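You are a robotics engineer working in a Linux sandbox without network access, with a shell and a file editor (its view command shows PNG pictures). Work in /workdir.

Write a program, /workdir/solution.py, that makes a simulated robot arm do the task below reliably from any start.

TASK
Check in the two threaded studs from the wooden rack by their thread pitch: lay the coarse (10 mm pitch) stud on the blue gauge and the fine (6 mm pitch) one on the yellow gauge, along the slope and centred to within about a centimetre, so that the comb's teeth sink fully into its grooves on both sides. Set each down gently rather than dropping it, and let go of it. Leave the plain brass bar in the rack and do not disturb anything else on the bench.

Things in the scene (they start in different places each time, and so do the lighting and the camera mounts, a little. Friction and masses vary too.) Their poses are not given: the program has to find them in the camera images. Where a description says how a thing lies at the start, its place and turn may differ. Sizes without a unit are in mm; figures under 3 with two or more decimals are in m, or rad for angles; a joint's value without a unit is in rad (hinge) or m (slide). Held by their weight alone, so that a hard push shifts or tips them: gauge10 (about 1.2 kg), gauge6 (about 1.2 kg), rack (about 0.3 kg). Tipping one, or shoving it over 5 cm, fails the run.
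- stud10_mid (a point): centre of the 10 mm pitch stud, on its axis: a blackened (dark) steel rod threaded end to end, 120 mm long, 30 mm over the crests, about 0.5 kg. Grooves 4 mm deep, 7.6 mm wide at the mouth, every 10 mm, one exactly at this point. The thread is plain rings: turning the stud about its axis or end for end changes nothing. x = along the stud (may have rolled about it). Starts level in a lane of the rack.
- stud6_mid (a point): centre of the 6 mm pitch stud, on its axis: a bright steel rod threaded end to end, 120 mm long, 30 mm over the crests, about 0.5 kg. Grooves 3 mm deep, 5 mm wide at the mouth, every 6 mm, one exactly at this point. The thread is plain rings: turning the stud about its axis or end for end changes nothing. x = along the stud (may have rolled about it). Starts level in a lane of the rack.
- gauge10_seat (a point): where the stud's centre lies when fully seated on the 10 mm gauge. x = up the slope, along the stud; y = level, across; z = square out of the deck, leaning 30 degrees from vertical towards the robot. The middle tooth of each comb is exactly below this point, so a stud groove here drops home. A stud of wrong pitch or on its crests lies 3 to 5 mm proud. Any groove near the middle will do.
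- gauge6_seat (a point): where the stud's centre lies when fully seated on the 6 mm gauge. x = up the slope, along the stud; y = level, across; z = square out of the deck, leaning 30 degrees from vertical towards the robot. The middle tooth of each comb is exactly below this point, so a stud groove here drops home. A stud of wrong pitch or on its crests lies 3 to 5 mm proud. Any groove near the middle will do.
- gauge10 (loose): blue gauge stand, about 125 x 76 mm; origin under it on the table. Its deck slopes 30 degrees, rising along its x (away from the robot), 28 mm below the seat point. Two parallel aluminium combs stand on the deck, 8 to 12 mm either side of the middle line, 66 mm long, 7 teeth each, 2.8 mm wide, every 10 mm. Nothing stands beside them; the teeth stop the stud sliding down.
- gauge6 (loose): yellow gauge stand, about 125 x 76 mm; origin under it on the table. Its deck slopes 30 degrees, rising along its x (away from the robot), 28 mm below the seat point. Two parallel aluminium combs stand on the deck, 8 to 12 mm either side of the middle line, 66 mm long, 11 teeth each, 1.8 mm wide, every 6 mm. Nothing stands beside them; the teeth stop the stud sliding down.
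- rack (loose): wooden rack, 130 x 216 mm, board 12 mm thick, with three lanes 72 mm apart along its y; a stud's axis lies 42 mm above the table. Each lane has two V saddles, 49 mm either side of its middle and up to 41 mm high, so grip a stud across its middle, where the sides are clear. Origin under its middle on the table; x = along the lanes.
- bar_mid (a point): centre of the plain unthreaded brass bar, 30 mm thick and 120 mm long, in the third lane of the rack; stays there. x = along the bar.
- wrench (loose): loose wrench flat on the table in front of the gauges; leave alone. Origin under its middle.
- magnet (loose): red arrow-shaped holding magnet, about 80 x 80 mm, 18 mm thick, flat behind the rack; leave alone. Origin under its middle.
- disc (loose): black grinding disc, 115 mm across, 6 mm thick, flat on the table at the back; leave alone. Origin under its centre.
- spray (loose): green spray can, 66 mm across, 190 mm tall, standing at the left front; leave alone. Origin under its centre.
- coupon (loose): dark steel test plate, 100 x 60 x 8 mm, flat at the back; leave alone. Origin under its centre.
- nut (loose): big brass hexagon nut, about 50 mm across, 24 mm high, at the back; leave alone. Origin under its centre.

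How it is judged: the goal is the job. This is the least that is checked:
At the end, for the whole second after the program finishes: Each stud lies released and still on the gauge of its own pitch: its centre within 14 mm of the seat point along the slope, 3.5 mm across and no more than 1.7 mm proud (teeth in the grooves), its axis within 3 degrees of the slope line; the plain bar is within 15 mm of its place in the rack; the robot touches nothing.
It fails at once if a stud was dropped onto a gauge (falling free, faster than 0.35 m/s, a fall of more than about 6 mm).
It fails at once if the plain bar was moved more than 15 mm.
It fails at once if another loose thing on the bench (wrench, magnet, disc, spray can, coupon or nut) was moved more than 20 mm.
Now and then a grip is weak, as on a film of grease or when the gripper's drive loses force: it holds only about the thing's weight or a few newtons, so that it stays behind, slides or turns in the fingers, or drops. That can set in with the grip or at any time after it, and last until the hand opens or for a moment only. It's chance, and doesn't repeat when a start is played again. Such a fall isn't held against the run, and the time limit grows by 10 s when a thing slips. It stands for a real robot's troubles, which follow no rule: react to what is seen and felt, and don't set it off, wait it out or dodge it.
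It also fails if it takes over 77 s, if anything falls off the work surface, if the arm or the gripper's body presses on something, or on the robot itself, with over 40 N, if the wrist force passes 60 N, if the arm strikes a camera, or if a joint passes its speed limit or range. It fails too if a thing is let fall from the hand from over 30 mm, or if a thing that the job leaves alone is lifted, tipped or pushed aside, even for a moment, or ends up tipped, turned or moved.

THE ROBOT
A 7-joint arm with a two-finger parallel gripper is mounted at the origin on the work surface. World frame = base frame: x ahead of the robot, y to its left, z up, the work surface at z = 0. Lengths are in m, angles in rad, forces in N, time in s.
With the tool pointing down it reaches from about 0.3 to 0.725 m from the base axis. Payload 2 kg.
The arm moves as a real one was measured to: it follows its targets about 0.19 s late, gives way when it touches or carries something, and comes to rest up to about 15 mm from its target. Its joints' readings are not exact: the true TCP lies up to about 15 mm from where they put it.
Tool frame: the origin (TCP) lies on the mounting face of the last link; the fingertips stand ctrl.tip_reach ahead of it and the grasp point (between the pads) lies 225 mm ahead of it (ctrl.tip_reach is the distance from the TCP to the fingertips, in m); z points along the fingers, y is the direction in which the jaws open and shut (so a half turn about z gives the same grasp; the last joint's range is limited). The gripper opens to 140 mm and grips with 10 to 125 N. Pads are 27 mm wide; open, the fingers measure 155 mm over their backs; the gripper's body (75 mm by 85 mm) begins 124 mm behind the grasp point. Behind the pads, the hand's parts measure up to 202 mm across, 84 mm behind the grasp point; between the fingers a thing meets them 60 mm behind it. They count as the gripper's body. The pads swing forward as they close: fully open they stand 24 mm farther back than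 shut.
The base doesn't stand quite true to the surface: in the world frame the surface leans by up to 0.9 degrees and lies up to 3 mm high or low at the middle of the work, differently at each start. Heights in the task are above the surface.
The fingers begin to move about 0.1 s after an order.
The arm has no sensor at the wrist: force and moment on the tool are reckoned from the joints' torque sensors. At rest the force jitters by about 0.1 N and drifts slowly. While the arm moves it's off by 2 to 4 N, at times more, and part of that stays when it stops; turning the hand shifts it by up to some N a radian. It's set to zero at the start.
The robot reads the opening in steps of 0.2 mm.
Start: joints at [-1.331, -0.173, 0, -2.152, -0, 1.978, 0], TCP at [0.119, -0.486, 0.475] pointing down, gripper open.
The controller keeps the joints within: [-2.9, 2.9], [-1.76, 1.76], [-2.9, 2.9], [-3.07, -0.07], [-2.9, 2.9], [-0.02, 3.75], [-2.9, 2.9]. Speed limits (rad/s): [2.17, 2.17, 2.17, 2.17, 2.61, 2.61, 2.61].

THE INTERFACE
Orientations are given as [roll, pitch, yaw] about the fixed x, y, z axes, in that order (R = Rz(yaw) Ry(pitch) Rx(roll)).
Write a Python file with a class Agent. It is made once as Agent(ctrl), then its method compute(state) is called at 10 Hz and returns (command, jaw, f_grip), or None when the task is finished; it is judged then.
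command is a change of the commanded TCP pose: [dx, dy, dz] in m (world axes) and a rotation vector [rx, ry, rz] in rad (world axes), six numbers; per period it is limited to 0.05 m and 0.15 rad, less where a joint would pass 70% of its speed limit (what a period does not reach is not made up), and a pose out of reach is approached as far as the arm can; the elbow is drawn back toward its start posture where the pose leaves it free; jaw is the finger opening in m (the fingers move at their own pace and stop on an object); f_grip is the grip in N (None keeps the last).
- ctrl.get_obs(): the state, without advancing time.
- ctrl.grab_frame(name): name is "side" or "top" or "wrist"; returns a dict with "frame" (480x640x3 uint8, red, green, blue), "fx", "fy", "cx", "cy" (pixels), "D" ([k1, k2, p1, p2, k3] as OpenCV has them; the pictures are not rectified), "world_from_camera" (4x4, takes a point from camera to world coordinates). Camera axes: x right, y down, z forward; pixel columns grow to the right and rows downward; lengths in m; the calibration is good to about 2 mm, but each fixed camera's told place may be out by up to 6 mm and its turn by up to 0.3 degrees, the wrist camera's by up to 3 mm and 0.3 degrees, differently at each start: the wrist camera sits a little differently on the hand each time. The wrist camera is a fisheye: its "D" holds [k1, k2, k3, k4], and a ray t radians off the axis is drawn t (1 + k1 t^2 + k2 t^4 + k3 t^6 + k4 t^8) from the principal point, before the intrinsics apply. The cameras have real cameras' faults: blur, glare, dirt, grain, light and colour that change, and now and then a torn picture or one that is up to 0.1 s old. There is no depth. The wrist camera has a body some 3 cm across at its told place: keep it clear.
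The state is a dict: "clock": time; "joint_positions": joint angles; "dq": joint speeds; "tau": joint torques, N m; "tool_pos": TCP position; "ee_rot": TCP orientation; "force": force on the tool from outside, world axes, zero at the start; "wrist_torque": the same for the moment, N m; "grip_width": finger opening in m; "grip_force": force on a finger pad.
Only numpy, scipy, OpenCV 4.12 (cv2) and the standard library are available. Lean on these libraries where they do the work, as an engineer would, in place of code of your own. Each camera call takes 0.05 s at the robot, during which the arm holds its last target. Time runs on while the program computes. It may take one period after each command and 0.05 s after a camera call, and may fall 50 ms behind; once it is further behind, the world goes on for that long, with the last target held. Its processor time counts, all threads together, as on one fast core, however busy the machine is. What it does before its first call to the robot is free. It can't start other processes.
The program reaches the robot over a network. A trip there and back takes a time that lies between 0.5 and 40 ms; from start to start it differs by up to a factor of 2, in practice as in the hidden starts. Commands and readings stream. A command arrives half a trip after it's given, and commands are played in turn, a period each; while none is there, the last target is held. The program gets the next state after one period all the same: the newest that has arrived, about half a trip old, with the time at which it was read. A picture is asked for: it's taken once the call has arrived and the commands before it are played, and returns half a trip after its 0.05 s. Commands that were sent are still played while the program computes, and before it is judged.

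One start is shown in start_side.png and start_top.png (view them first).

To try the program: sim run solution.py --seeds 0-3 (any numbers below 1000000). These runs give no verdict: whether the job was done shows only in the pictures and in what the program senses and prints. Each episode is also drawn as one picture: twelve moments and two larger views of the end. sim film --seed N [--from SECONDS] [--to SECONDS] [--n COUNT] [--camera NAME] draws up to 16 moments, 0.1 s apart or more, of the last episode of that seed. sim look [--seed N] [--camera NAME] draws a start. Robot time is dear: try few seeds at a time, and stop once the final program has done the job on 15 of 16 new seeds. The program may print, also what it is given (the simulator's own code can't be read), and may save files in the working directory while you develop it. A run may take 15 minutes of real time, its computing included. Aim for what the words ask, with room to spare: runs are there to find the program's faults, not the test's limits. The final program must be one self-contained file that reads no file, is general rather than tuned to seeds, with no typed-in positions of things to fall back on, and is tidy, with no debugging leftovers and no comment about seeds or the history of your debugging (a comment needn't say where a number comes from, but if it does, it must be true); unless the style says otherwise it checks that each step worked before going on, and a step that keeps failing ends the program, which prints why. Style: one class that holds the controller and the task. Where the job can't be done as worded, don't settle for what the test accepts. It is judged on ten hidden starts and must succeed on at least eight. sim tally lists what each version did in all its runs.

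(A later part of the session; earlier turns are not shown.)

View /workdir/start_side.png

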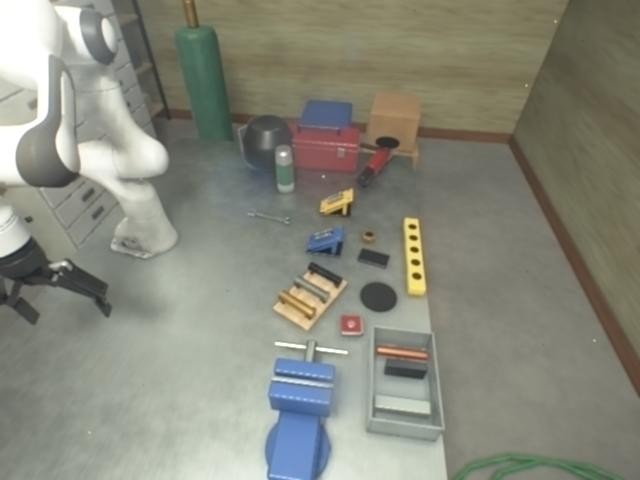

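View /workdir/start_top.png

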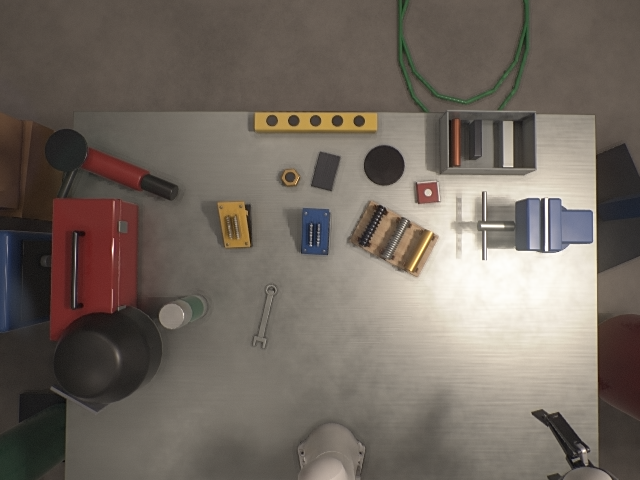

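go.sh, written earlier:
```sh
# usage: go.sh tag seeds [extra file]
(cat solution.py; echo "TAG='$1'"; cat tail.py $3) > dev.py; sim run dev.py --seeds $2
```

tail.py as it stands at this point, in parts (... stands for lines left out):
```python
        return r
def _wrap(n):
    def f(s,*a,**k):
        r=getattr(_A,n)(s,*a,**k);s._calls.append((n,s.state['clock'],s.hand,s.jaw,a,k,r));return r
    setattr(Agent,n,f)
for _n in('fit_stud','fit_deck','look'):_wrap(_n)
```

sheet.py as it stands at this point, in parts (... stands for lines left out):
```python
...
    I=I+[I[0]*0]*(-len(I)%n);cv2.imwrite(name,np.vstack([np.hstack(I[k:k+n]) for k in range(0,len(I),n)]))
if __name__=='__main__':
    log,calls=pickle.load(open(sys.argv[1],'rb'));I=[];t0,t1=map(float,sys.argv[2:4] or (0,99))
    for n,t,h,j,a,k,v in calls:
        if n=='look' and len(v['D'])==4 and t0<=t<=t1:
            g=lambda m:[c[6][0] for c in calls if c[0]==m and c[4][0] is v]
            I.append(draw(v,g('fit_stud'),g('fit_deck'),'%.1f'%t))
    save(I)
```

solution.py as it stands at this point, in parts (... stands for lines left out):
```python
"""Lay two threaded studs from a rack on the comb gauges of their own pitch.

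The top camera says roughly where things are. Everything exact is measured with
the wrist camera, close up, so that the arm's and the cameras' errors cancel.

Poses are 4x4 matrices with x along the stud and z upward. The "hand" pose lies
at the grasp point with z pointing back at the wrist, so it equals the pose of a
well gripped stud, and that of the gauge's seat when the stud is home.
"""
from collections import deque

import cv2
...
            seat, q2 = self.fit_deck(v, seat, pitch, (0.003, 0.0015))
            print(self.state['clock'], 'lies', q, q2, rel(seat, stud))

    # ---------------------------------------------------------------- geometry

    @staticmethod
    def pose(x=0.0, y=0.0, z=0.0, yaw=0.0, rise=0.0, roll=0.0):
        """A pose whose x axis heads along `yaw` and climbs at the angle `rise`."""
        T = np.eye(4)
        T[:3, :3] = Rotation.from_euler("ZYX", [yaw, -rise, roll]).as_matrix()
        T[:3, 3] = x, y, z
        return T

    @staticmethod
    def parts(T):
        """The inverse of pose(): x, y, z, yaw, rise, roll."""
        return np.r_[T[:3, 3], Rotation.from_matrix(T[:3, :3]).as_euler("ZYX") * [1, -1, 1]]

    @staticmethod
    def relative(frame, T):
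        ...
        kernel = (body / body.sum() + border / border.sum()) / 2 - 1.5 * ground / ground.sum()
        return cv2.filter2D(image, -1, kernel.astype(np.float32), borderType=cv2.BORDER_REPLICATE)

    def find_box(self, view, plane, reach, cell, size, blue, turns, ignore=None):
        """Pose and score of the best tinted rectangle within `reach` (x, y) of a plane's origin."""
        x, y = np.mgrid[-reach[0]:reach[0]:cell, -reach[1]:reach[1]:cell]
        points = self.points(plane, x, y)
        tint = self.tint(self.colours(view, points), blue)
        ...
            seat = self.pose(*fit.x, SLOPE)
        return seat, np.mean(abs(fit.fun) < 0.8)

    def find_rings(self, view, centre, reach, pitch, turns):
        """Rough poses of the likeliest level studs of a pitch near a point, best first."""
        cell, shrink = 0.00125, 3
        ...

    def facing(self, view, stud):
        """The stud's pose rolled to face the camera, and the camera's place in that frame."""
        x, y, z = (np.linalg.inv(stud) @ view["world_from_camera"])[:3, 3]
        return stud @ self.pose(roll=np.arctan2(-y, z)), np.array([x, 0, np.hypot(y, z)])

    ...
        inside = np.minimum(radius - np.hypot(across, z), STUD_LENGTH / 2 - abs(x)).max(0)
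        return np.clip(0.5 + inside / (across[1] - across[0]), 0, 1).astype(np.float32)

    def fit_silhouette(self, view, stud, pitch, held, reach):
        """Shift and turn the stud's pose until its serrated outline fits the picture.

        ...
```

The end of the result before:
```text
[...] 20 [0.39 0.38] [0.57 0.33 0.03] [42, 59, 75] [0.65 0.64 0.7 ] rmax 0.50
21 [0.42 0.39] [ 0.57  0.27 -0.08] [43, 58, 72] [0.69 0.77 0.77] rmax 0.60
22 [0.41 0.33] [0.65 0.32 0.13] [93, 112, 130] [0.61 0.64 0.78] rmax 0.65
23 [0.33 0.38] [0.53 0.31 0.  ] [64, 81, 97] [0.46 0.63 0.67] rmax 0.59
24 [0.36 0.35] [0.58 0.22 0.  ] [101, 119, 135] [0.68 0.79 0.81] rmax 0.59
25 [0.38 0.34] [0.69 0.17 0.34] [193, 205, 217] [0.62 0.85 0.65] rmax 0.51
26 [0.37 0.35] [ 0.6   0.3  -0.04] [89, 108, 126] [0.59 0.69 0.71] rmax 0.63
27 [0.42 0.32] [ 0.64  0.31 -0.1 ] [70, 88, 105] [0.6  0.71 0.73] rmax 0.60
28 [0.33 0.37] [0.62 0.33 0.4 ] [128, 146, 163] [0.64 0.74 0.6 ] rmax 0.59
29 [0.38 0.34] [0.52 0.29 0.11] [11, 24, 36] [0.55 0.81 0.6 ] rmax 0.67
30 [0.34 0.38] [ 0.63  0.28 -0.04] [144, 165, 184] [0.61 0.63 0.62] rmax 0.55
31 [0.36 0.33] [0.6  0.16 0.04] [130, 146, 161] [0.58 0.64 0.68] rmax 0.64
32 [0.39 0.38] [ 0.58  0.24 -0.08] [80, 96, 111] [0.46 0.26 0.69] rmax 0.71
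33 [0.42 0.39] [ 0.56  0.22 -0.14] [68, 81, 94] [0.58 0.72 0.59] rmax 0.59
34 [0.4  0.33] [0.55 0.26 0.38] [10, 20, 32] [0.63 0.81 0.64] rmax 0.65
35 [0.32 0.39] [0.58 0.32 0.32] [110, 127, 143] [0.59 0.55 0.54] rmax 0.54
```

```bash
cd /workdir; cat > head.txt <<'E'
"""Lay two threaded studs from a rack on the comb gauges of their own pitch.

The top camera says roughly where things are. Everything exact is measured with
the wrist camera, close up, so that the arm's and the cameras' errors cancel.

Poses are 4x4 matrices with x along the stud and z upward. The hand's pose lies
at the grasp point, with z pointing back at the wrist. A stud is home when its
pose equals that of the gauge's seat. Steps that take time are generators of
robot commands.
"""
from collections import deque

import cv2
import numpy as np
from scipy.interpolate import RectBivariateSpline
from scipy.ndimage import gaussian_filter, gaussian_filter1d, uniform_filter1d
from scipy.optimize import least_squares, minimize
from scipy.spatial.transform import Rotation

# Things. A stud and its gauge go by their pitch.
COARSE, FINE = 0.010, 0.006
NAME = {COARSE: "coarse", FINE: "fine"}
GROOVE = {COARSE: (0.004, 0.004, 0.0076), FINE: (0.003, 0.0024, 0.005)}    # depth, floor, mouth
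TOOTH_WIDTH = {COARSE: 0.0028, FINE: 0.0018}
STUD_LENGTH, STUD_RADIUS = 0.120, 0.015
RACK_SIZE, BOARD_HEIGHT, LANE_HEIGHT, LANE_SPACING = (0.130, 0.216), 0.012, 0.042, 0.072
SLOPE, SEAT_ABOVE_DECK = np.radians(30), 0.028
# The gauge's deck and its four screw heads, as measured in wrist camera pictures.
DECK_SIZE, DECK_HEIGHT = (0.135, 0.0686), 0.065
SCREW_AT, SCREW_RADIUS = (0.056, 0.026, 0.002), 0.004

# Robot.
PERIOD = 0.1
GRASP_REACH = 0.225
WRIST_LEVER, WRIST_REACH = 0.332, 0.755     # of the wrist: from the grasp point, from the base
JAW_WIDE, JAW_LOOK, JAW_NARROW = 0.14, 0.10, 0.056
GRIP_FORCE = 70
TRAVEL_HEIGHT = 0.165
# A stud is gripped with the hand leaning away from the robot. Over the gauge the
# hand then stands that much more upright, clear of tall things in front of it.
LEAN = np.radians(14)

# The least that counts as seen.
MIN_BOX, MIN_OUTLINE, MIN_SILHOUETTE, MIN_RINGS = 0.1, 0.6, 0.2, 0.25


class Agent:
    def __init__(self, ctrl):
        self.ctrl = ctrl
        self.tool_in_hand = self.pose(z=GRASP_REACH, roll=np.pi)    # its own inverse
        self.sense(ctrl.get_obs())
        self.goal = self.sent = self.hand
        self.past_goals = deque([self.goal] * 5, maxlen=5)
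        self.trim = np.zeros(6)
        self.jaw = JAW_LOOK
        self.rack, self.seats = None, {}
        self.held = None                                            # the stud's pose in the hand
        self.task = self.run()

    def compute(self, state):
        self.sense(state)
        try:
            return next(self.task, None)
        except RuntimeError as reason:
            self.say(f"giving up: {reason}")
            return None

    def sense(self, state):
        self.state = state
        roll, pitch, yaw = state["ee_rot"]
        self.hand = self.pose(*state["tool_pos"], yaw, -pitch, roll) @ self.tool_in_hand

    def say(self, text):
        print(f"{self.state['clock']:5.1f} s: {text}")

    # -------------------------------------------------------------------- task

    def run(self):
        yield from self.survey()
        # The farther gauge first, so that nothing is carried over a seated stud.
        for pitch in sorted(self.seats, key=lambda p: -self.distance(self.seats[p], self.rack)):
            yield from self.check_in(pitch)
        self.say("both studs are checked in")

    def survey(self):
        """Find the rack and both gauges in the top camera."""
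        def find(height, size, blue, degrees, ignore=None):
            return self.find_box(view, self.pose(0.52, 0, height), (0.28, 0.5), size, blue,
                                 np.radians(np.arange(-degrees, degrees + 1, 5)), ignore)

        def on_rack(points):
            local = (points - self.rack[:3, 3]) @ self.rack[:3, :2]
            return (abs(local) < np.add(RACK_SIZE, 0.02) / 2).all(-1)

        for _ in range(5):
            view = self.look("top")
            self.rack, worst = find(BOARD_HEIGHT, RACK_SIZE, False, 65)
            for pitch in (COARSE, FINE):
                deck, score = find(DECK_HEIGHT, (0.122, 0.074), pitch == COARSE, 35, on_rack)
                seat = deck @ self.pose(rise=SLOPE) @ self.pose(z=SEAT_ABOVE_DECK)
                self.seats[pitch] = self.find_deck(view, seat, pitch, 0.012)
                worst = min(worst, score)
            if worst > MIN_BOX:
                return
            yield from self.hold(0.3)
        raise RuntimeError("the top camera does not show the rack and both gauges")

    def check_in(self, pitch):
        """Bring one stud home, fetching it again from wherever a mishap leaves it."""
        yield from self.view_gauge(pitch)
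        stud = yield from self.view_rack(pitch)
        for _ in range(5):
            if stud is None:
                stud = yield from self.search(pitch)
            if not (yield from self.pick(pitch, stud)):
                stud = None
                continue
            if (yield from self.while_holding(self.lay(pitch))):
                self.jaw = JAW_NARROW
                yield from self.hold(0.4, trim=False)
            else:
                self.say(f"the {NAME[pitch]} stud slipped out of the fingers")
                self.jaw = JAW_NARROW
                yield from self.hold(0.3, trim=False)
            stud = None
            if self.distance(self.hand, self.seats[pitch]) < 0.08:
                stud = yield from self.inspect(pitch)
                if stud is not None and self.is_home(pitch, stud):
                    return
        raise RuntimeError(f"the {NAME[pitch]} stud is not on its gauge after five tries")

    def view_gauge(self, pitch):
        """Measure the gauge from above it, with the hand empty."""
        seat = self.seats[pitch]
        yield from self.travel(seat @ self.pose(-0.02, 0, 0.06, rise=-LEAN), JAW_LOOK)
        seat = yield from self.measure(lambda view: self.see_seat(view, seat, pitch, 0.035))
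        if seat is None:
            raise RuntimeError(f"the wrist camera cannot make out the {NAME[pitch]} gauge")
        self.seats[pitch] = seat

    def view_rack(self, pitch):
        """The pose of the stud in the rack whose rings have this pitch, or None."""
        middle = self.rack @ self.pose(z=LANE_HEIGHT - BOARD_HEIGHT)
        yield from self.travel(middle @ self.pose(-0.03, 0, 0.10, rise=-self.lean(middle)), JAW_WIDE)
        return (yield from self.measure(
            lambda view: self.find_stud(view, middle[:3, 3], LANE_SPACING + 0.035, pitch,
                                        [self.parts(middle)[3]]), tolerance=0.012))

    def search(self, pitch):
        """Look for a lost stud, first under the hand and then all over the work area."""
        spots = [self.pose(*self.hand[:2, 3], TRAVEL_HEIGHT)]
        spots += [self.pose(x, y, TRAVEL_HEIGHT) for x, y in
                  ((0.6, 0.28), (0.65, 0.0), (0.6, -0.25), (0.42, 0.08), (0.4, -0.25))]
        while spots:
            spots.sort(key=lambda spot: self.distance(spot, self.hand))
            yield from self.travel(spots.pop(0), JAW_WIDE)
            view = self.look()
            stud = self.find_stud(view, self.points(self.hand, -0.05, 0, 0.025 - TRAVEL_HEIGHT),
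                                  0.22, pitch, np.radians(np.arange(-90, 90, 9)))
            if stud is not None:
                return stud
        raise RuntimeError(f"the {NAME[pitch]} stud is nowhere to be seen")

    def lean(self, stud):
        """As much of LEAN as the arm can reach when it grips this stud."""
        for lean in np.linspace(LEAN, 0, 8):
            wrist = self.points(stud @ self.pose(rise=-lean), 0, 0, WRIST_LEVER)
            if np.hypot(*wrist[:2]) < WRIST_REACH:
                return lean
        if np.hypot(*wrist[:2]) > WRIST_REACH + 0.03:
            raise RuntimeError("the stud lies out of reach")
        return 0.0

    def pick(self, pitch, rough):
        """Grip a stud across its middle. Returns whether it is between the fingers."""
        leaning = self.pose(rise=-self.lean(rough))
        yield from self.travel(rough @ self.pose(-0.025, 0, 0.06) @ leaning, JAW_LOOK)
        stud = yield from self.measure(lambda view: self.see_stud(view, rough, pitch), 0.003)
        if stud is None:
            self.say(f"the {NAME[pitch]} stud does not lie still where it was seen")
            return False
        # On the bare bench there is less room for the fingertips.
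        grasp = stud @ self.pose(z=0.007 if stud[2, 3] < 0.03 else 0.002) @ leaning
        self.jaw = JAW_NARROW
        yield from self.move(grasp @ self.pose(z=0.04), speed=0.15)
        yield from self.settle(0.003)
        free_force = self.state["force"]
        for command in self.move(grasp, speed=0.07):
            yield command
            if (self.state["force"] - free_force)[2] > 9:
                self.say(f"something is in the way of the fingers at the {NAME[pitch]} stud")
                return False
        yield from self.settle(0.002, patience=0.6)
        x, _, z, _, rise, _ = self.parts(self.relative(self.hand, stud))
        self.held = self.pose(x, 0, z, rise=rise)
        self.jaw = 0.0
        yield from self.hold(0.6, trim=False)
        if not self.is_holding():
            self.say(f"the fingers missed the {NAME[pitch]} stud")
            self.jaw = JAW_NARROW
            yield from self.hold(0.3, trim=False)
            return False
        return True

    def is_holding(self):
        return abs(self.state["grip_width"] - 2 * STUD_RADIUS) < 0.006

    def while_holding(self, steps):
        """Run the steps unless the stud leaves the fingers. Returns whether they were finished."""
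        for command in steps:
            yield command
            if not self.is_holding():
                return False
        return True

    def lay(self, pitch):
        """Carry the held stud to its gauge and lower it until it rests in the combs."""
        def hand_for(*offset):
            return self.seats[pitch] @ self.pose(*offset) @ np.linalg.inv(self.held)

        # From here the camera sees the stud's near end against the deck's paint.
        hover = (0.024, 0.004, 0.035)
        yield from self.travel(hand_for(*hover), self.jaw, speed=0.33)
        for _ in range(3):
            yield from self.sight_held_stud(pitch)
            yield from self.sight_seat(pitch, 0.02)
            yield from self.move(hand_for(0, 0, 0.013), speed=0.1)
            yield from self.settle(0.001)
            yield from self.sight_seat(pitch, 0.006)
            yield from self.lower(hand_for(-0.0005, 0, 0.013), self.seats[pitch][:3, 2])
            yield from self.sight_seat(pitch, 0.006)
            stud = self.hand @ self.held
            if self.is_home(pitch, stud):
                return
            self.say(f"the {NAME[pitch]} stud has not sunk in: {self.describe(pitch, stud)}")
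            yield from self.move(hand_for(0, 0, 0.02), hand_for(*hover), speed=0.1)
            yield from self.settle(0.004)
        raise RuntimeError(f"the {NAME[pitch]} stud will not sink into the combs")

    def sight_held_stud(self, pitch):
        """Measure how the stud sits in the hand; it may have slid or turned on the way."""
        held = yield from self.measure(lambda view: self.see_held_stud(view, pitch), 0.002)
        if held is None:
            raise RuntimeError(f"the wrist camera cannot make out the held {NAME[pitch]} stud")
        self.held = held

    def sight_seat(self, pitch, reach):
        """Measure the gauge past the held stud."""
        seat = yield from self.measure(
            lambda view: self.see_seat(view, self.seats[pitch], pitch, reach, self.hand @ self.held))
        if seat is None:
            raise RuntimeError(f"the wrist camera has lost the {NAME[pitch]} gauge")
        self.seats[pitch] = seat

    def lower(self, start, up):
        """Creep down from `start` until the gauge bears the stud. Pressing harder would shove it."""
        forces = []
        for depth in np.arange(0, 0.028, 0.0012):
            yield self.step(self.changed(start, np.r_[-depth * up, 0, 0, 0]), give=up)
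            forces.append(self.state["force"] @ up)
            load = np.mean(forces[-2:]) - np.mean(forces[:6])
            held_back = self.change(self.past_goals[2], self.hand)[:3] @ up
            if load > 4.5 or (load > 2 and held_back > 0.0025):
                break
        yield from self.hold(0.2, trim=False)

    def inspect(self, pitch):
        """Back away from the gauge. Returns the pose of the stud that lies on it, or None."""
        yield from self.view_gauge(pitch)
        stud = yield from self.measure(lambda view: self.see_stud(view, self.seats[pitch], pitch))
        if stud is not None:
            self.say(f"the {NAME[pitch]} stud lies {self.describe(pitch, stud)}")
        return stud

    def is_home(self, pitch, stud):
        """Whether the stud is centred and straight on its gauge, with its grooves on the teeth."""
        x, y, z, yaw, _, _ = self.parts(self.relative(self.seats[pitch], stud))
        play = (GROOVE[pitch][2] - TOOTH_WIDTH[pitch]) / 2
        in_groove = abs((x + pitch / 2) % pitch - pitch / 2) < play + 0.001
        return in_groove and abs(x) < 0.01 and abs(y) < 0.0025 and z < 0.003 and abs(yaw) < 0.04

    def describe(self, pitch, stud):
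        x, y, z, yaw, _, _ = self.parts(self.relative(self.seats[pitch], stud))
        return (f"{1e3 * x:.1f} mm along, {1e3 * y:.1f} mm across, {1e3 * z:.1f} mm above "
                f"and {np.degrees(yaw):.1f} degrees off the seat")

    def look(self, camera="wrist"):
        return self.ctrl.grab_frame(camera)

    def measure(self, see, tolerance=0.0015):
        """The mean of the first two poses that `see` finds alike in wrist pictures, or None."""
        poses = []
        for count in range(7):
            pose = see(self.look())
            yield self.step(self.goal, trim=False)
            if pose is not None:
                for other in poses:
                    if self.distance(other, pose) < tolerance:
                        return self.changed(other, self.change(other, pose) / 2)
                poses.append(pose)
            elif count >= 3 and not poses:
                break
        return None

    # ------------------------------------------------------------------ motion

    def step(self, goal, trim=True, give=(0, 0, 0)):
        """The command for one period.

        The arm comes to rest off its target, so at low speed the difference between
        the hand and the goal of 0.3 s ago is summed into a trim, except along `give`.
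        """
        if trim and self.distance(self.past_goals[0], goal) < 0.02:
            error = self.change(self.hand, self.past_goals[2])
            error[:3] -= np.multiply(give, error[:3] @ give)
            limit = np.repeat([0.03, 0.1], 3)
            self.trim = np.clip(self.trim + 0.2 * error, -limit, limit)
        self.goal = goal
        self.past_goals.append(goal)
        before, self.sent = self.sent, self.changed(goal, self.trim)
        command = self.change(before @ self.tool_in_hand, self.sent @ self.tool_in_hand)
        return command, self.jaw, GRIP_FORCE

    def hold(self, seconds, trim=True):
        for _ in range(round(seconds / PERIOD)):
            yield self.step(self.goal, trim)

    def move(self, *path, speed):
        """Move smoothly through the poses, rounding the corners."""
        start = self.goal
        legs = np.diff([self.change(start, T) for T in (start, *path)], axis=0)
        lengths = np.hypot(np.linalg.norm(legs[:, :3], axis=1), 0.4 * np.linalg.norm(legs[:, 3:], axis=1))
        spans = 0.3 + lengths / speed
        overlaps = np.r_[0, 0.5 * np.minimum(spans[1:], spans[:-1])]
        ends = np.cumsum(spans - overlaps)
        for t in np.arange(PERIOD, ends[-1] + PERIOD, PERIOD):
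            u = np.clip((t - ends) / spans + 1, 0, 1)
            yield self.step(self.changed(start, u * u * (3 - 2 * u) @ legs), trim=False)

    def settle(self, tolerance, patience=1.5):
        """Wait until the hand is near its goal and almost still."""
        yield from self.hold(0.3)
        for _ in range(round(patience / PERIOD)):
            before = self.hand
            yield self.step(self.goal)
            if max(self.distance(self.hand, self.goal), 3 * self.distance(self.hand, before)) < tolerance:
                return

    def travel(self, target, jaw, speed=0.4):
        """Go to a pose, rising first and, if it is far off, passing above the things on the bench."""
        far = np.linalg.norm(self.change(self.goal, target)[:2]) > 0.1
        height = max(target[2, 3], TRAVEL_HEIGHT if far else 0)
        corners = [self.changed(T, np.array([0, 0, height - T[2, 3], 0, 0, 0]))
                   for T in (self.goal, target) if T[2, 3] < height - 0.005]
        for command in self.move(*corners, target, speed=speed if far else 0.2):
            yield command
            if self.hand[2, 3] > height - 0.03:
                self.jaw = jaw
        self.jaw = jaw
        yield from self.settle(0.004)

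E
python3 - <<'E'
s=open('solution.py').read()
s=open('head.txt').read()+s[s.index('    # ---------------------------------------------------------------- geometry'):]
s=s.replace("plane, reach, cell, size, blue","plane, reach, size, blue").replace("        x, y = np.mgrid[-reach[0]","        cell = 0.005\n        x, y = np.mgrid[-reach[0]")
s=s.replace('''(np.linalg.inv(stud) @ view["world_from_camera"])''','''self.relative(stud, view["world_from_camera"])''')
s=s.replace('''    @staticmethod
    def change(''','''    @staticmethod
    def distance(a, b):
        return np.linalg.norm(a[:3, 3] - b[:3, 3])

    @staticmethod
    def change(''')
s=s.replace('''    def find_rings(''','''    def see_seat(self, view, rough, pitch, reach, held_stud=None):
        """The seat's pose, or None if no deck shows within `reach` of the rough one."""
        seat, outline = self.fit_deck(view, rough, pitch, reach, held_stud)
        return seat if outline > MIN_OUTLINE else None

    def find_rings(''')
s+='''
    def see_stud(self, view, rough, pitch):
        """The pose of a free stud of this pitch near the rough one, or None."""
        stud, match = self.fit_silhouette(view, rough, pitch, False, 0.025)
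        by_rings, rings = self.fit_rings(view, stud, pitch)
        if match < MIN_SILHOUETTE or rings < MIN_RINGS or self.distance(stud, by_rings) > 0.015:
            return None
        return self.changed(stud, self.change(stud, by_rings) / 3)

    def see_held_stud(self, view, pitch):
        """The held stud's pose in the hand, or None."""
        stud, match = self.fit_silhouette(view, self.hand @ self.held, pitch, True, 0.018)
        turned, rings = self.fit_rings(view, stud, pitch, np.radians(np.arange(-30, 31, 3)))
        if abs(self.parts(self.relative(stud, turned))[4]) > np.radians(7):
            stud, match = self.fit_silhouette(view, turned, pitch, True, 0.018)
        if match < MIN_SILHOUETTE:
            return None
        x, y, z, _, rise, _ = self.parts(self.relative(self.hand, stud))
        return self.pose(x, y, z, rise=rise)

    def find_stud(self, view, centre, reach, pitch, turns):
        """The pose of a level stud of this pitch within `reach` of a point, or None."""
        for rough in self.find_rings(view, centre, reach, pitch, turns):
            stud = self.see_stud(view, rough, pitch)
            if stud is not None:
                return stud
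        return None
'''
open('solution.py','w').write(s)
t=open('tail.py').read().replace("('fit_stud','fit_deck','look')","('fit_silhouette','fit_rings','fit_deck','look','is_home')").replace("a,k,r));return r","a,k,r,dict(s.seats),s.held));return r");open('tail.py','w').write(t)
t=open('sheet.py').read().replace("n,t,h,j,a,k,v in","n,t,h,j,a,k,v,*_ in").replace("fit_stud","fit_silhouette").replace("t0<=t<=t1:","t0<=t<=t1:\n            t0=t+.6").replace("    save(I)","    save(I,6)");open('sheet.py','w').write(t)
E
cat > rep.py <<'E'
from sheet import *
np.set_printoptions(precision=1,suppress=True,linewidth=170,floatmode='fixed');U=np.array([1e3]*3+[57.3]*3)
rel=lambda a,b:A.parts(np.linalg.inv(a)@b)*U
if __name__=='__main__':
  log,calls=pickle.load(open(sys.argv[1],'rb'));t0,t1=map(float,sys.argv[2:4] or (0,99))
  for n,t,h,j,a,k,r,S,H in calls:
    if not t0<=t<=t1: continue
    if n=='fit_deck': print('%.1f deck'%t,(A.parts(r[0])*U)[:4],'%.2f'%r[1])
    if n=='fit_silhouette': print('%.1f'%t,'held' if a[3] else 'stud',rel(h,r[0])[:5] if a[3] else (A.parts(r[0])*U)[:5],'%.2f'%r[1],end=' ')
    if n=='fit_rings': print('rings',rel(a[1],r[0])[[2,4]],'%.2f'%r[1])
    if n=='is_home':
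        print('%.1f HOME'%t,r,rel(S[a[0]],a[1]))
        if j==0 and len(sys.argv)>4:
            for st,g,hh,_,_ in log:
                if t-3.6<st['clock']<t+.8: print('    %.1f'%st['clock'],rel(S[a[0]],g@H)[:3],rel(S[a[0]],hh@H),st['force']@S[a[0]][:3,:3],round(st['grip_width'],4),round(st['grip_force']))
E
bash go.sh b 0-0; python3 rep.py d/r_b_* 0 99 v; python3 sheet.py d/r_b_*
```

View /workdir/m.png

```text
seed 0: ran (65.34 s, 0.31 s of it while the program computed)
  peaks (forces smoothed over 0.04 s; joint_speed as a share of its limit): {'wrist_N': 45.45, 'joint_speed': 0.59}
  printed:
     27.4 s: the fine stud lies -2.0 mm along, -0.3 mm across, -1.8 mm above and 0.8 degrees off the seat
     42.0 s: the coarse stud slipped out of the fingers
     64.0 s: the coarse stud lies -1.6 mm along, -0.9 mm across, -2.9 mm above and 0.1 degrees off the seat
     64.0 s: both studs are checked in
    d/r_b_1799217350938413.pkl
seed 0 drawn, picture: /workdir/pics/film_6_0.png
1 run
4.7 deck [576.9 401.5  97.9  14.1] 0.87
4.8 deck [577.1 401.5  98.0  14.1] 0.90
8.6 stud [ 585.4 -197.8   50.1   15.0   -0.0] 0.34 rings [-6.1 -0.0] 0.66
8.8 stud [ 585.3 -197.9   49.9   14.6   -0.0] 0.33 rings [-4.9 -0.0] 0.68
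10.0 stud [ 579.8 -197.0   50.7   14.5   -0.0] 0.35 rings [-6.6 -0.0] 0.53
10.2 stud [ 579.7 -196.9   51.0   14.3   -0.0] 0.33 rings [-5.4 -0.0] 0.53
18.1 held [ 4.6  0.4 -1.4 -0.0 14.1] 0.75 rings [ 1.7 -0.0] 0.48
18.2 held [ 4.4  0.4 -0.9 -0.0 14.1] 0.75 rings [ 0.9 -0.0] 0.48
18.4 deck [579.8 401.0  96.9  14.2] 0.95
18.6 deck [579.5 401.0  97.8  14.1] 0.95
21.1 deck [578.4 401.4  95.8  14.4] 0.98
21.3 deck [578.7 401.3  95.5  14.2] 0.95
24.1 deck [577.4 401.3  97.2  14.3] 0.93
24.2 deck [577.4 401.4  97.4  14.3] 0.95
24.4 HOME True [-0.9 -1.1 -4.6 -0.0 -0.1 -0.0]
    20.8 [ 1.9 -0.9 12.0] [ 2.4 -0.5 11.8 -0.1  0.1  0.0] [-12.3  -3.3  -2.0] 0.0259 70
    20.9 [ 1.9 -0.9 12.0] [ 2.2 -0.7 12.4 -0.1  0.1  0.0] [-13.2  -3.2  -2.5] 0.0259 70
    21.0 [ 1.9 -0.9 12.0] [ 2.0 -0.9 12.7 -0.1  0.1 -0.0] [-12.8  -3.0  -2.2] 0.0259 70
    21.1 [ 1.9 -0.9 12.0] [ 1.8 -1.0 12.7 -0.1  0.0 -0.0] [-12.9  -3.1  -2.1] 0.0259 70
    21.3 [ 1.9 -0.9 12.0] [ 1.5 -1.1 12.6 -0.0  0.0 -0.0] [-12.7  -2.9  -1.8] 0.0259 70
    21.5 [-0.4 -0.3 11.0] [ 1.5 -1.1 12.6 -0.0  0.0 -0.0] [-12.6  -2.7  -1.7] 0.0259 70
    21.6 [-0.4 -0.3  9.8] [ 1.5 -1.1 12.6 -0.0  0.0 -0.0] [-12.6  -2.7  -1.8] 0.0259 70
    21.7 [-0.4 -0.3  8.6] [ 1.0 -1.1 12.5 -0.0 -0.0 -0.1] [-12.6  -2.5  -2.0] 0.0259 70
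    21.8 [-0.4 -0.3  7.4] [-0.0 -1.0 12.1  0.0 -0.0 -0.0] [-12.0  -2.2  -2.0] 0.0259 70
    21.9 [-0.4 -0.3  6.2] [-1.0 -0.9 11.7  0.0 -0.1 -0.0] [-12.1  -2.8  -1.5] 0.0259 70
    22.0 [-0.4 -0.3  5.0] [-1.4 -1.0 11.5  0.0 -0.1 -0.0] [-12.1  -2.6  -1.3] 0.0259 70
    22.1 [-0.4 -0.3  3.8] [-1.4 -1.2 11.3  0.0 -0.1 -0.0] [-12.3  -2.6  -0.9] 0.0259 70
    22.2 [-0.4 -0.3  2.6] [-1.4 -1.5 11.1  0.0 -0.0 -0.0] [-12.4  -2.7  -1.1] 0.0259 70
    22.3 [-0.4 -0.3  1.4] [-1.3 -1.7 10.9  0.0 -0.0 -0.0] [-12.7  -2.5  -1.1] 0.0259 70
    22.4 [-0.4 -0.3  0.2] [-1.3 -1.9 10.8  0.0  0.0 -0.0] [-12.5  -2.3  -1.0] 0.0259 70
    22.5 [-0.4 -0.3 -1.0] [-1.3 -1.9 10.8  0.0  0.0  0.0] [-12.4  -2.2  -1.2] 0.0259 70
    22.6 [-0.4 -0.3 -2.2] [-1.3 -1.9 10.6  0.0  0.0  0.0] [-12.5  -2.6  -1.3] 0.0259 70
    22.7 [-0.4 -0.3 -3.4] [-1.5 -1.8 10.1  0.0  0.0  0.0] [-12.8  -2.9  -1.1] 0.0259 70
    22.8 [-0.4 -0.3 -4.6] [-1.9 -1.7  9.2  0.0  0.0  0.0] [-12.6  -2.9  -1.4] 0.0259 70
    22.9 [-0.4 -0.3 -5.8] [-2.5 -1.6  8.1  0.0 -0.0  0.1] [-12.4  -2.4  -1.2] 0.0259 70
    23.0 [-0.4 -0.3 -7.0] [-3.1 -1.5  6.9  0.0 -0.0  0.1] [-12.5  -3.1  -0.9] 0.0259 70
    23.1 [-0.4 -0.3 -8.2] [-3.7 -1.5  5.8  0.0 -0.0  0.1] [-12.9  -4.2  -0.1] 0.0259 70
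    23.2 [-0.4 -0.3 -9.4] [-4.1 -1.6  4.8  0.0 -0.1  0.1] [-13.0  -4.0  -0.7] 0.0259 70
    23.3 [ -0.4  -0.3 -10.6] [-4.5 -1.7  3.9  0.0 -0.1  0.1] [-13.4  -3.1  -0.0] 0.0259 70
    23.4 [ -0.4  -0.3 -11.8] [-4.3 -1.6  3.0  0.0 -0.1  0.1] [-13.5  -3.3  -0.5] 0.0259 70
    23.5 [ -0.4  -0.3 -13.0] [-3.7 -1.5  2.0  0.0 -0.1  0.1] [-13.4  -3.1  -0.2] 0.0259 70
    23.6 [ -0.4  -0.3 -14.2] [-2.9 -1.2  0.9  0.0 -0.0  0.1] [-13.2  -3.6  -0.7] 0.0259 70
    23.7 [ -0.4  -0.3 -15.4] [-2.1 -0.9 -0.2  0.0 -0.0  0.1] [-14.2  -4.7  -0.4] 0.0259 70
    23.8 [ -0.4  -0.3 -16.6] [-1.4 -0.7 -1.5  0.0 -0.0  0.1] [-14.2  -4.4  -0.3] 0.0259 70
    23.9 [ -0.4  -0.3 -16.6] [-0.9 -0.4 -2.7  0.0 -0.0  0.0] [-14.3  -4.5  -0.9] 0.0259 70
    24.0 [ -0.4  -0.3 -16.6] [-0.8 -0.3 -4.0  0.0 -0.0  0.0] [-14.9  -4.0  -0.3] 0.0259 70
    24.1 [ -0.4  -0.3 -16.6] [-0.9 -0.8 -4.5  0.0 -0.1 -0.0] [-15.1  -4.8  -0.7] 0.0259 70
    24.2 [ -0.4  -0.3 -16.6] [-0.9 -1.1 -4.6 -0.0 -0.1 -0.0] [-14.4  -4.6  -1.0] 0.0259 70
    24.4 [ -0.4  -0.3 -16.6] [-0.9 -1.1 -4.6 -0.0 -0.1 -0.0] [-14.5  -4.7  -1.0] 0.0259 70
    24.5 [ -0.4  -0.3 -16.6] [-0.9 -1.1 -4.6 -0.0 -0.1 -0.0] [-14.5  -4.7  -1.0] 0.0259 70
    24.6 [ -0.4  -0.3 -16.6] [ 1.6 -0.1 -4.1 -0.0  0.2  0.1] [-10.9  -3.7   2.9] 0.0441 0
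    24.7 [ -0.4  -0.3 -16.6] [ 7.9  1.8 -2.1 -0.1  0.8  0.3] [-11.8  -2.6   4.2] 0.0561 0
    24.8 [  1.8  -0.3 -12.7] [11.6  3.0 -0.8 -0.1  1.1  0.4] [-12.1  -2.3   3.5] 0.0561 0
    24.9 [ 7.3 -0.3 -3.2] [12.6  3.3 -0.5 -0.1  1.2  0.4] [-12.4  -3.1   3.2] 0.0561 0
    25.0 [14.4 -0.3  9.0] [13.1  3.4 -0.3 -0.1  1.2  0.5] [-12.6  -3.8   2.7] 0.0561 0
    25.1 [18.0 -0.2 22.9] [16.2  4.5  0.9 -0.1  1.4  0.6] [-12.8  -3.0   1.2] 0.0561 0
26.8 deck [578.2 401.1  98.2  14.2] 0.97
26.9 deck [578.2 401.2  98.0  14.1] 0.89
27.1 stud [577.0 400.5  96.6  15.1  30.0] 0.56 rings [-3.3 -0.0] 0.55
27.3 stud [577.0 400.6  96.5  15.0  30.0] 0.56 rings [-3.3 -0.0] 0.59
27.4 HOME True [-2.0 -0.3 -1.8  0.8  0.0  0.4]
29.9 deck [545.1  85.5  93.3 -17.0] 0.87
30.1 deck [545.3  85.5  93.1 -17.1] 0.88
33.2 stud [ 622.6 -338.4   50.0   14.0   -0.0] 0.52 rings [ 1.2 -0.0] 0.61
33.4 stud [ 622.4 -338.4   50.1   14.1   -0.0] 0.54 rings [ 1.2 -0.0] 0.66
36.2 stud [ 622.0 -337.8   46.3   13.4   -0.0] 0.51 rings [ 1.1 -0.0] 0.65
36.3 stud [ 622.0 -337.6   46.7   13.8   -0.0] 0.51 rings [ 1.1 -0.0] 0.64
44.1 stud [ 609.5 -347.6   50.8   13.4   -0.0] 0.36 rings [-2.6 -0.0] 0.62
47.1 stud [ 610.2 -346.2   47.7   13.2   -0.0] 0.50 rings [ 0.0 -0.0] 0.65
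47.2 stud [ 610.3 -346.2   47.8   13.1   -0.0] 0.49 rings [ 0.0 -0.0] 0.63
56.3 held [-0.8  0.2 -7.2 -0.0 12.4] 0.77 rings [-0.9 -0.0] 0.42
56.5 held [-0.7  0.3 -7.4 -0.0 12.4] 0.81 rings [-0.9 -0.0] 0.39
56.6 deck [546.8  84.2  91.6 -16.6] 0.93
56.8 deck [547.1  83.9  90.3 -16.9] 0.90
58.8 deck [545.3  85.6  92.0 -16.5] 0.94
58.9 deck [544.7  86.2  93.9 -16.7] 0.75
59.1 deck [547.8  82.9  83.9 -16.9] 0.83
59.3 deck [547.8  82.9  83.8 -17.0] 0.83
60.7 deck [544.7  86.2  92.1 -16.4] 0.89
60.9 deck [544.6  86.2  92.2 -16.4] 0.86
61.1 HOME True [-2.3 -2.0 -2.2 -0.5  0.2 -0.1]
    57.5 [ 2.2 -1.3 10.9] [15.8 -0.1 34.3 -0.7 -0.3 -0.7] [-7.8 -3.5 -2.9] 0.0253 69
    57.6 [ 1.9 -1.4 10.6] [10.0 -2.9 30.2 -0.4 -0.7 -0.9] [-10.0  -4.9  -3.6] 0.0253 69
    57.7 [ 1.9 -1.4 10.6] [ 5.2 -4.8 25.3 -0.1 -0.9 -0.9] [-9.4 -5.1 -2.8] 0.0253 69
    57.8 [ 1.9 -1.4 10.6] [ 2.0 -6.0 21.3 -0.0 -1.0 -0.9] [-9.3 -4.5 -3.6] 0.0253 69
    57.9 [ 1.9 -1.4 10.6] [ 1.0 -6.0 19.0  0.0 -1.0 -0.8] [-9.4 -4.5 -3.4] 0.0253 69
    58.0 [ 1.9 -1.4 10.6] [ 1.5 -5.2 17.4  0.0 -0.8 -0.7] [-10.1  -3.6  -3.8] 0.0253 69
    58.1 [ 1.9 -1.4 10.6] [ 2.2 -4.1 16.1 -0.0 -0.5 -0.6] [-10.6  -3.7  -2.8] 0.0253 69
    58.2 [ 1.9 -1.4 10.6] [ 2.5 -3.1 14.6 -0.1 -0.3 -0.4] [-11.2  -5.0  -2.0] 0.0253 69
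    58.3 [ 1.9 -1.4 10.6] [ 2.5 -2.4 13.2 -0.1 -0.2 -0.4] [-10.6  -5.5  -1.6] 0.0253 69
    58.4 [ 1.9 -1.4 10.6] [ 2.3 -1.9 11.9 -0.2 -0.1 -0.3] [-9.9 -4.8 -2.5] 0.0253 69
    58.5 [ 1.9 -1.4 10.6] [ 2.2 -1.5 11.0 -0.2 -0.0 -0.3] [-9.6 -4.6 -2.7] 0.0253 69
    58.6 [ 1.9 -1.4 10.6] [ 2.0 -1.4 10.3 -0.3  0.0 -0.2] [-9.8 -3.9 -2.9] 0.0253 69
    58.7 [ 1.9 -1.4 10.6] [ 2.0 -1.2 10.0 -0.3  0.0 -0.2] [-9.9 -4.2 -2.8] 0.0253 69
    58.8 [ 1.9 -1.4 10.6] [ 2.0 -1.2  9.9 -0.3  0.0 -0.2] [-9.9 -3.9 -3.1] 0.0253 69
    58.9 [ 1.9 -1.4 10.6] [ 2.1 -1.1  9.9 -0.3  0.0 -0.2] [-10.2  -3.7  -3.0] 0.0253 69
    59.1 [ 1.9 -1.4 10.6] [ 2.0 -1.1  9.9 -0.3  0.0 -0.2] [-10.2  -3.9  -3.0] 0.0253 69
    59.3 [ 1.9 -1.4 10.6] [ 2.0 -1.1  9.9 -0.3  0.0 -0.2] [-10.1  -3.9  -3.1] 0.0253 69
    59.4 [-1.2 -2.2  3.9] [ 2.1 -1.1  9.9 -0.3  0.0 -0.2] [-10.1  -3.8  -3.2] 0.0253 69
    59.5 [-1.2 -2.2  2.7] [ 2.0 -1.1  9.9 -0.3  0.0 -0.2] [-10.1  -3.8  -3.2] 0.0253 69
    59.6 [-1.2 -2.2  1.5] [ 2.0 -1.3  9.0 -0.4  0.2 -0.2] [-9.5 -3.5 -2.5] 0.0253 69
    59.7 [-1.2 -2.2  0.3] [ 0.6 -1.9  6.4 -0.5  0.2 -0.3] [-9.7 -3.4 -3.9] 0.0253 69
    59.8 [-1.2 -2.2 -0.9] [-1.0 -2.5  3.5 -0.5  0.1 -0.3] [-9.1 -4.1 -3.5] 0.0253 69
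    59.9 [-1.2 -2.2 -2.1] [-2.2 -2.9  1.3 -0.5 -0.0 -0.3] [-8.6 -4.3 -3.8] 0.0253 69
    60.0 [-1.2 -2.2 -3.3] [-2.7 -2.8 -0.1 -0.5 -0.0 -0.3] [-8.4 -4.7 -4.2] 0.0253 69
    60.1 [-1.2 -2.2 -4.5] [-2.5 -2.6 -0.8 -0.5  0.1 -0.2] [-8.7 -4.2 -4.6] 0.0253 69
    60.2 [-1.2 -2.2 -5.7] [-2.3 -2.6 -1.4 -0.5  0.1 -0.2] [-9.3 -4.1 -3.0] 0.0253 69
    60.3 [-1.2 -2.2 -6.9] [-2.3 -2.2 -1.8 -0.5  0.2 -0.1] [-9.3 -3.9 -2.7] 0.0253 69
    60.4 [-1.2 -2.2 -8.1] [-2.3 -2.0 -2.1 -0.5  0.2 -0.1] [-9.9 -4.1 -1.4] 0.0253 69
    60.5 [-1.2 -2.2 -8.1] [-2.3 -2.0 -2.1 -0.5  0.2 -0.1] [-9.8 -4.2 -1.1] 0.0253 69
    60.6 [-1.2 -2.2 -8.1] [-2.3 -2.0 -2.2 -0.5  0.2 -0.1] [-9.8 -4.4 -0.1] 0.0253 69
    60.7 [-1.2 -2.2 -8.1] [-2.3 -2.0 -2.2 -0.5  0.2 -0.1] [-9.8 -4.6  0.0] 0.0253 69
    60.9 [-1.2 -2.2 -8.1] [-2.2 -2.0 -2.2 -0.5  0.2 -0.1] [-9.8 -4.7  0.0] 0.0253 69
    61.1 [-1.2 -2.2 -8.1] [-2.3 -2.0 -2.2 -0.5  0.2 -0.1] [-9.7 -4.7 -0.1] 0.0253 69
    61.2 [-1.2 -2.2 -8.1] [-2.3 -2.0 -2.2 -0.5  0.2 -0.1] [-9.8 -4.7 -0.0] 0.0253 69
    61.3 [-1.2 -2.2 -8.1] [-0.7 -1.7 -2.3 -0.6  0.4 -0.1] [-8.3 -4.6  0.5] 0.0435 0
    61.4 [-1.2 -2.2 -8.1] [ 3.7 -1.2 -1.7 -0.7  0.8  0.1] [-7.3 -3.7  1.9] 0.0561 0
    61.5 [ 0.9 -2.2 -4.5] [ 6.4 -1.0 -1.2 -0.8  0.9  0.1] [-8.3 -4.2  1.8] 0.0561 0
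    61.6 [ 6.0 -2.2  4.3] [ 7.2 -0.9 -1.1 -0.8  1.0  0.1] [-9.3 -4.4  0.9] 0.0561 0
    61.7 [11.4 -2.2 15.3] [ 7.6 -0.5 -0.9 -0.8  1.0  0.1] [-9.5 -4.4  0.3] 0.0561 0
    61.8 [10.3 -1.8 28.2] [10.3  0.9 -0.1 -0.8  1.3  0.3] [-9.3 -4.5  0.1] 0.0561 0
63.4 deck [545.1  85.1  94.0 -17.0] 0.92
63.5 deck [545.1  85.1  93.9 -17.0] 0.96
63.7 stud [544.9  84.2  90.7 -16.9  30.0] 0.62 rings [ 0.0 -0.0] 0.60
63.9 stud [544.9  84.2  90.6 -16.9  30.0] 0.61 rings [ 0.0 -0.0] 0.63
64.0 HOME True [-1.6 -0.9 -2.9  0.1  0.0  0.0]
```

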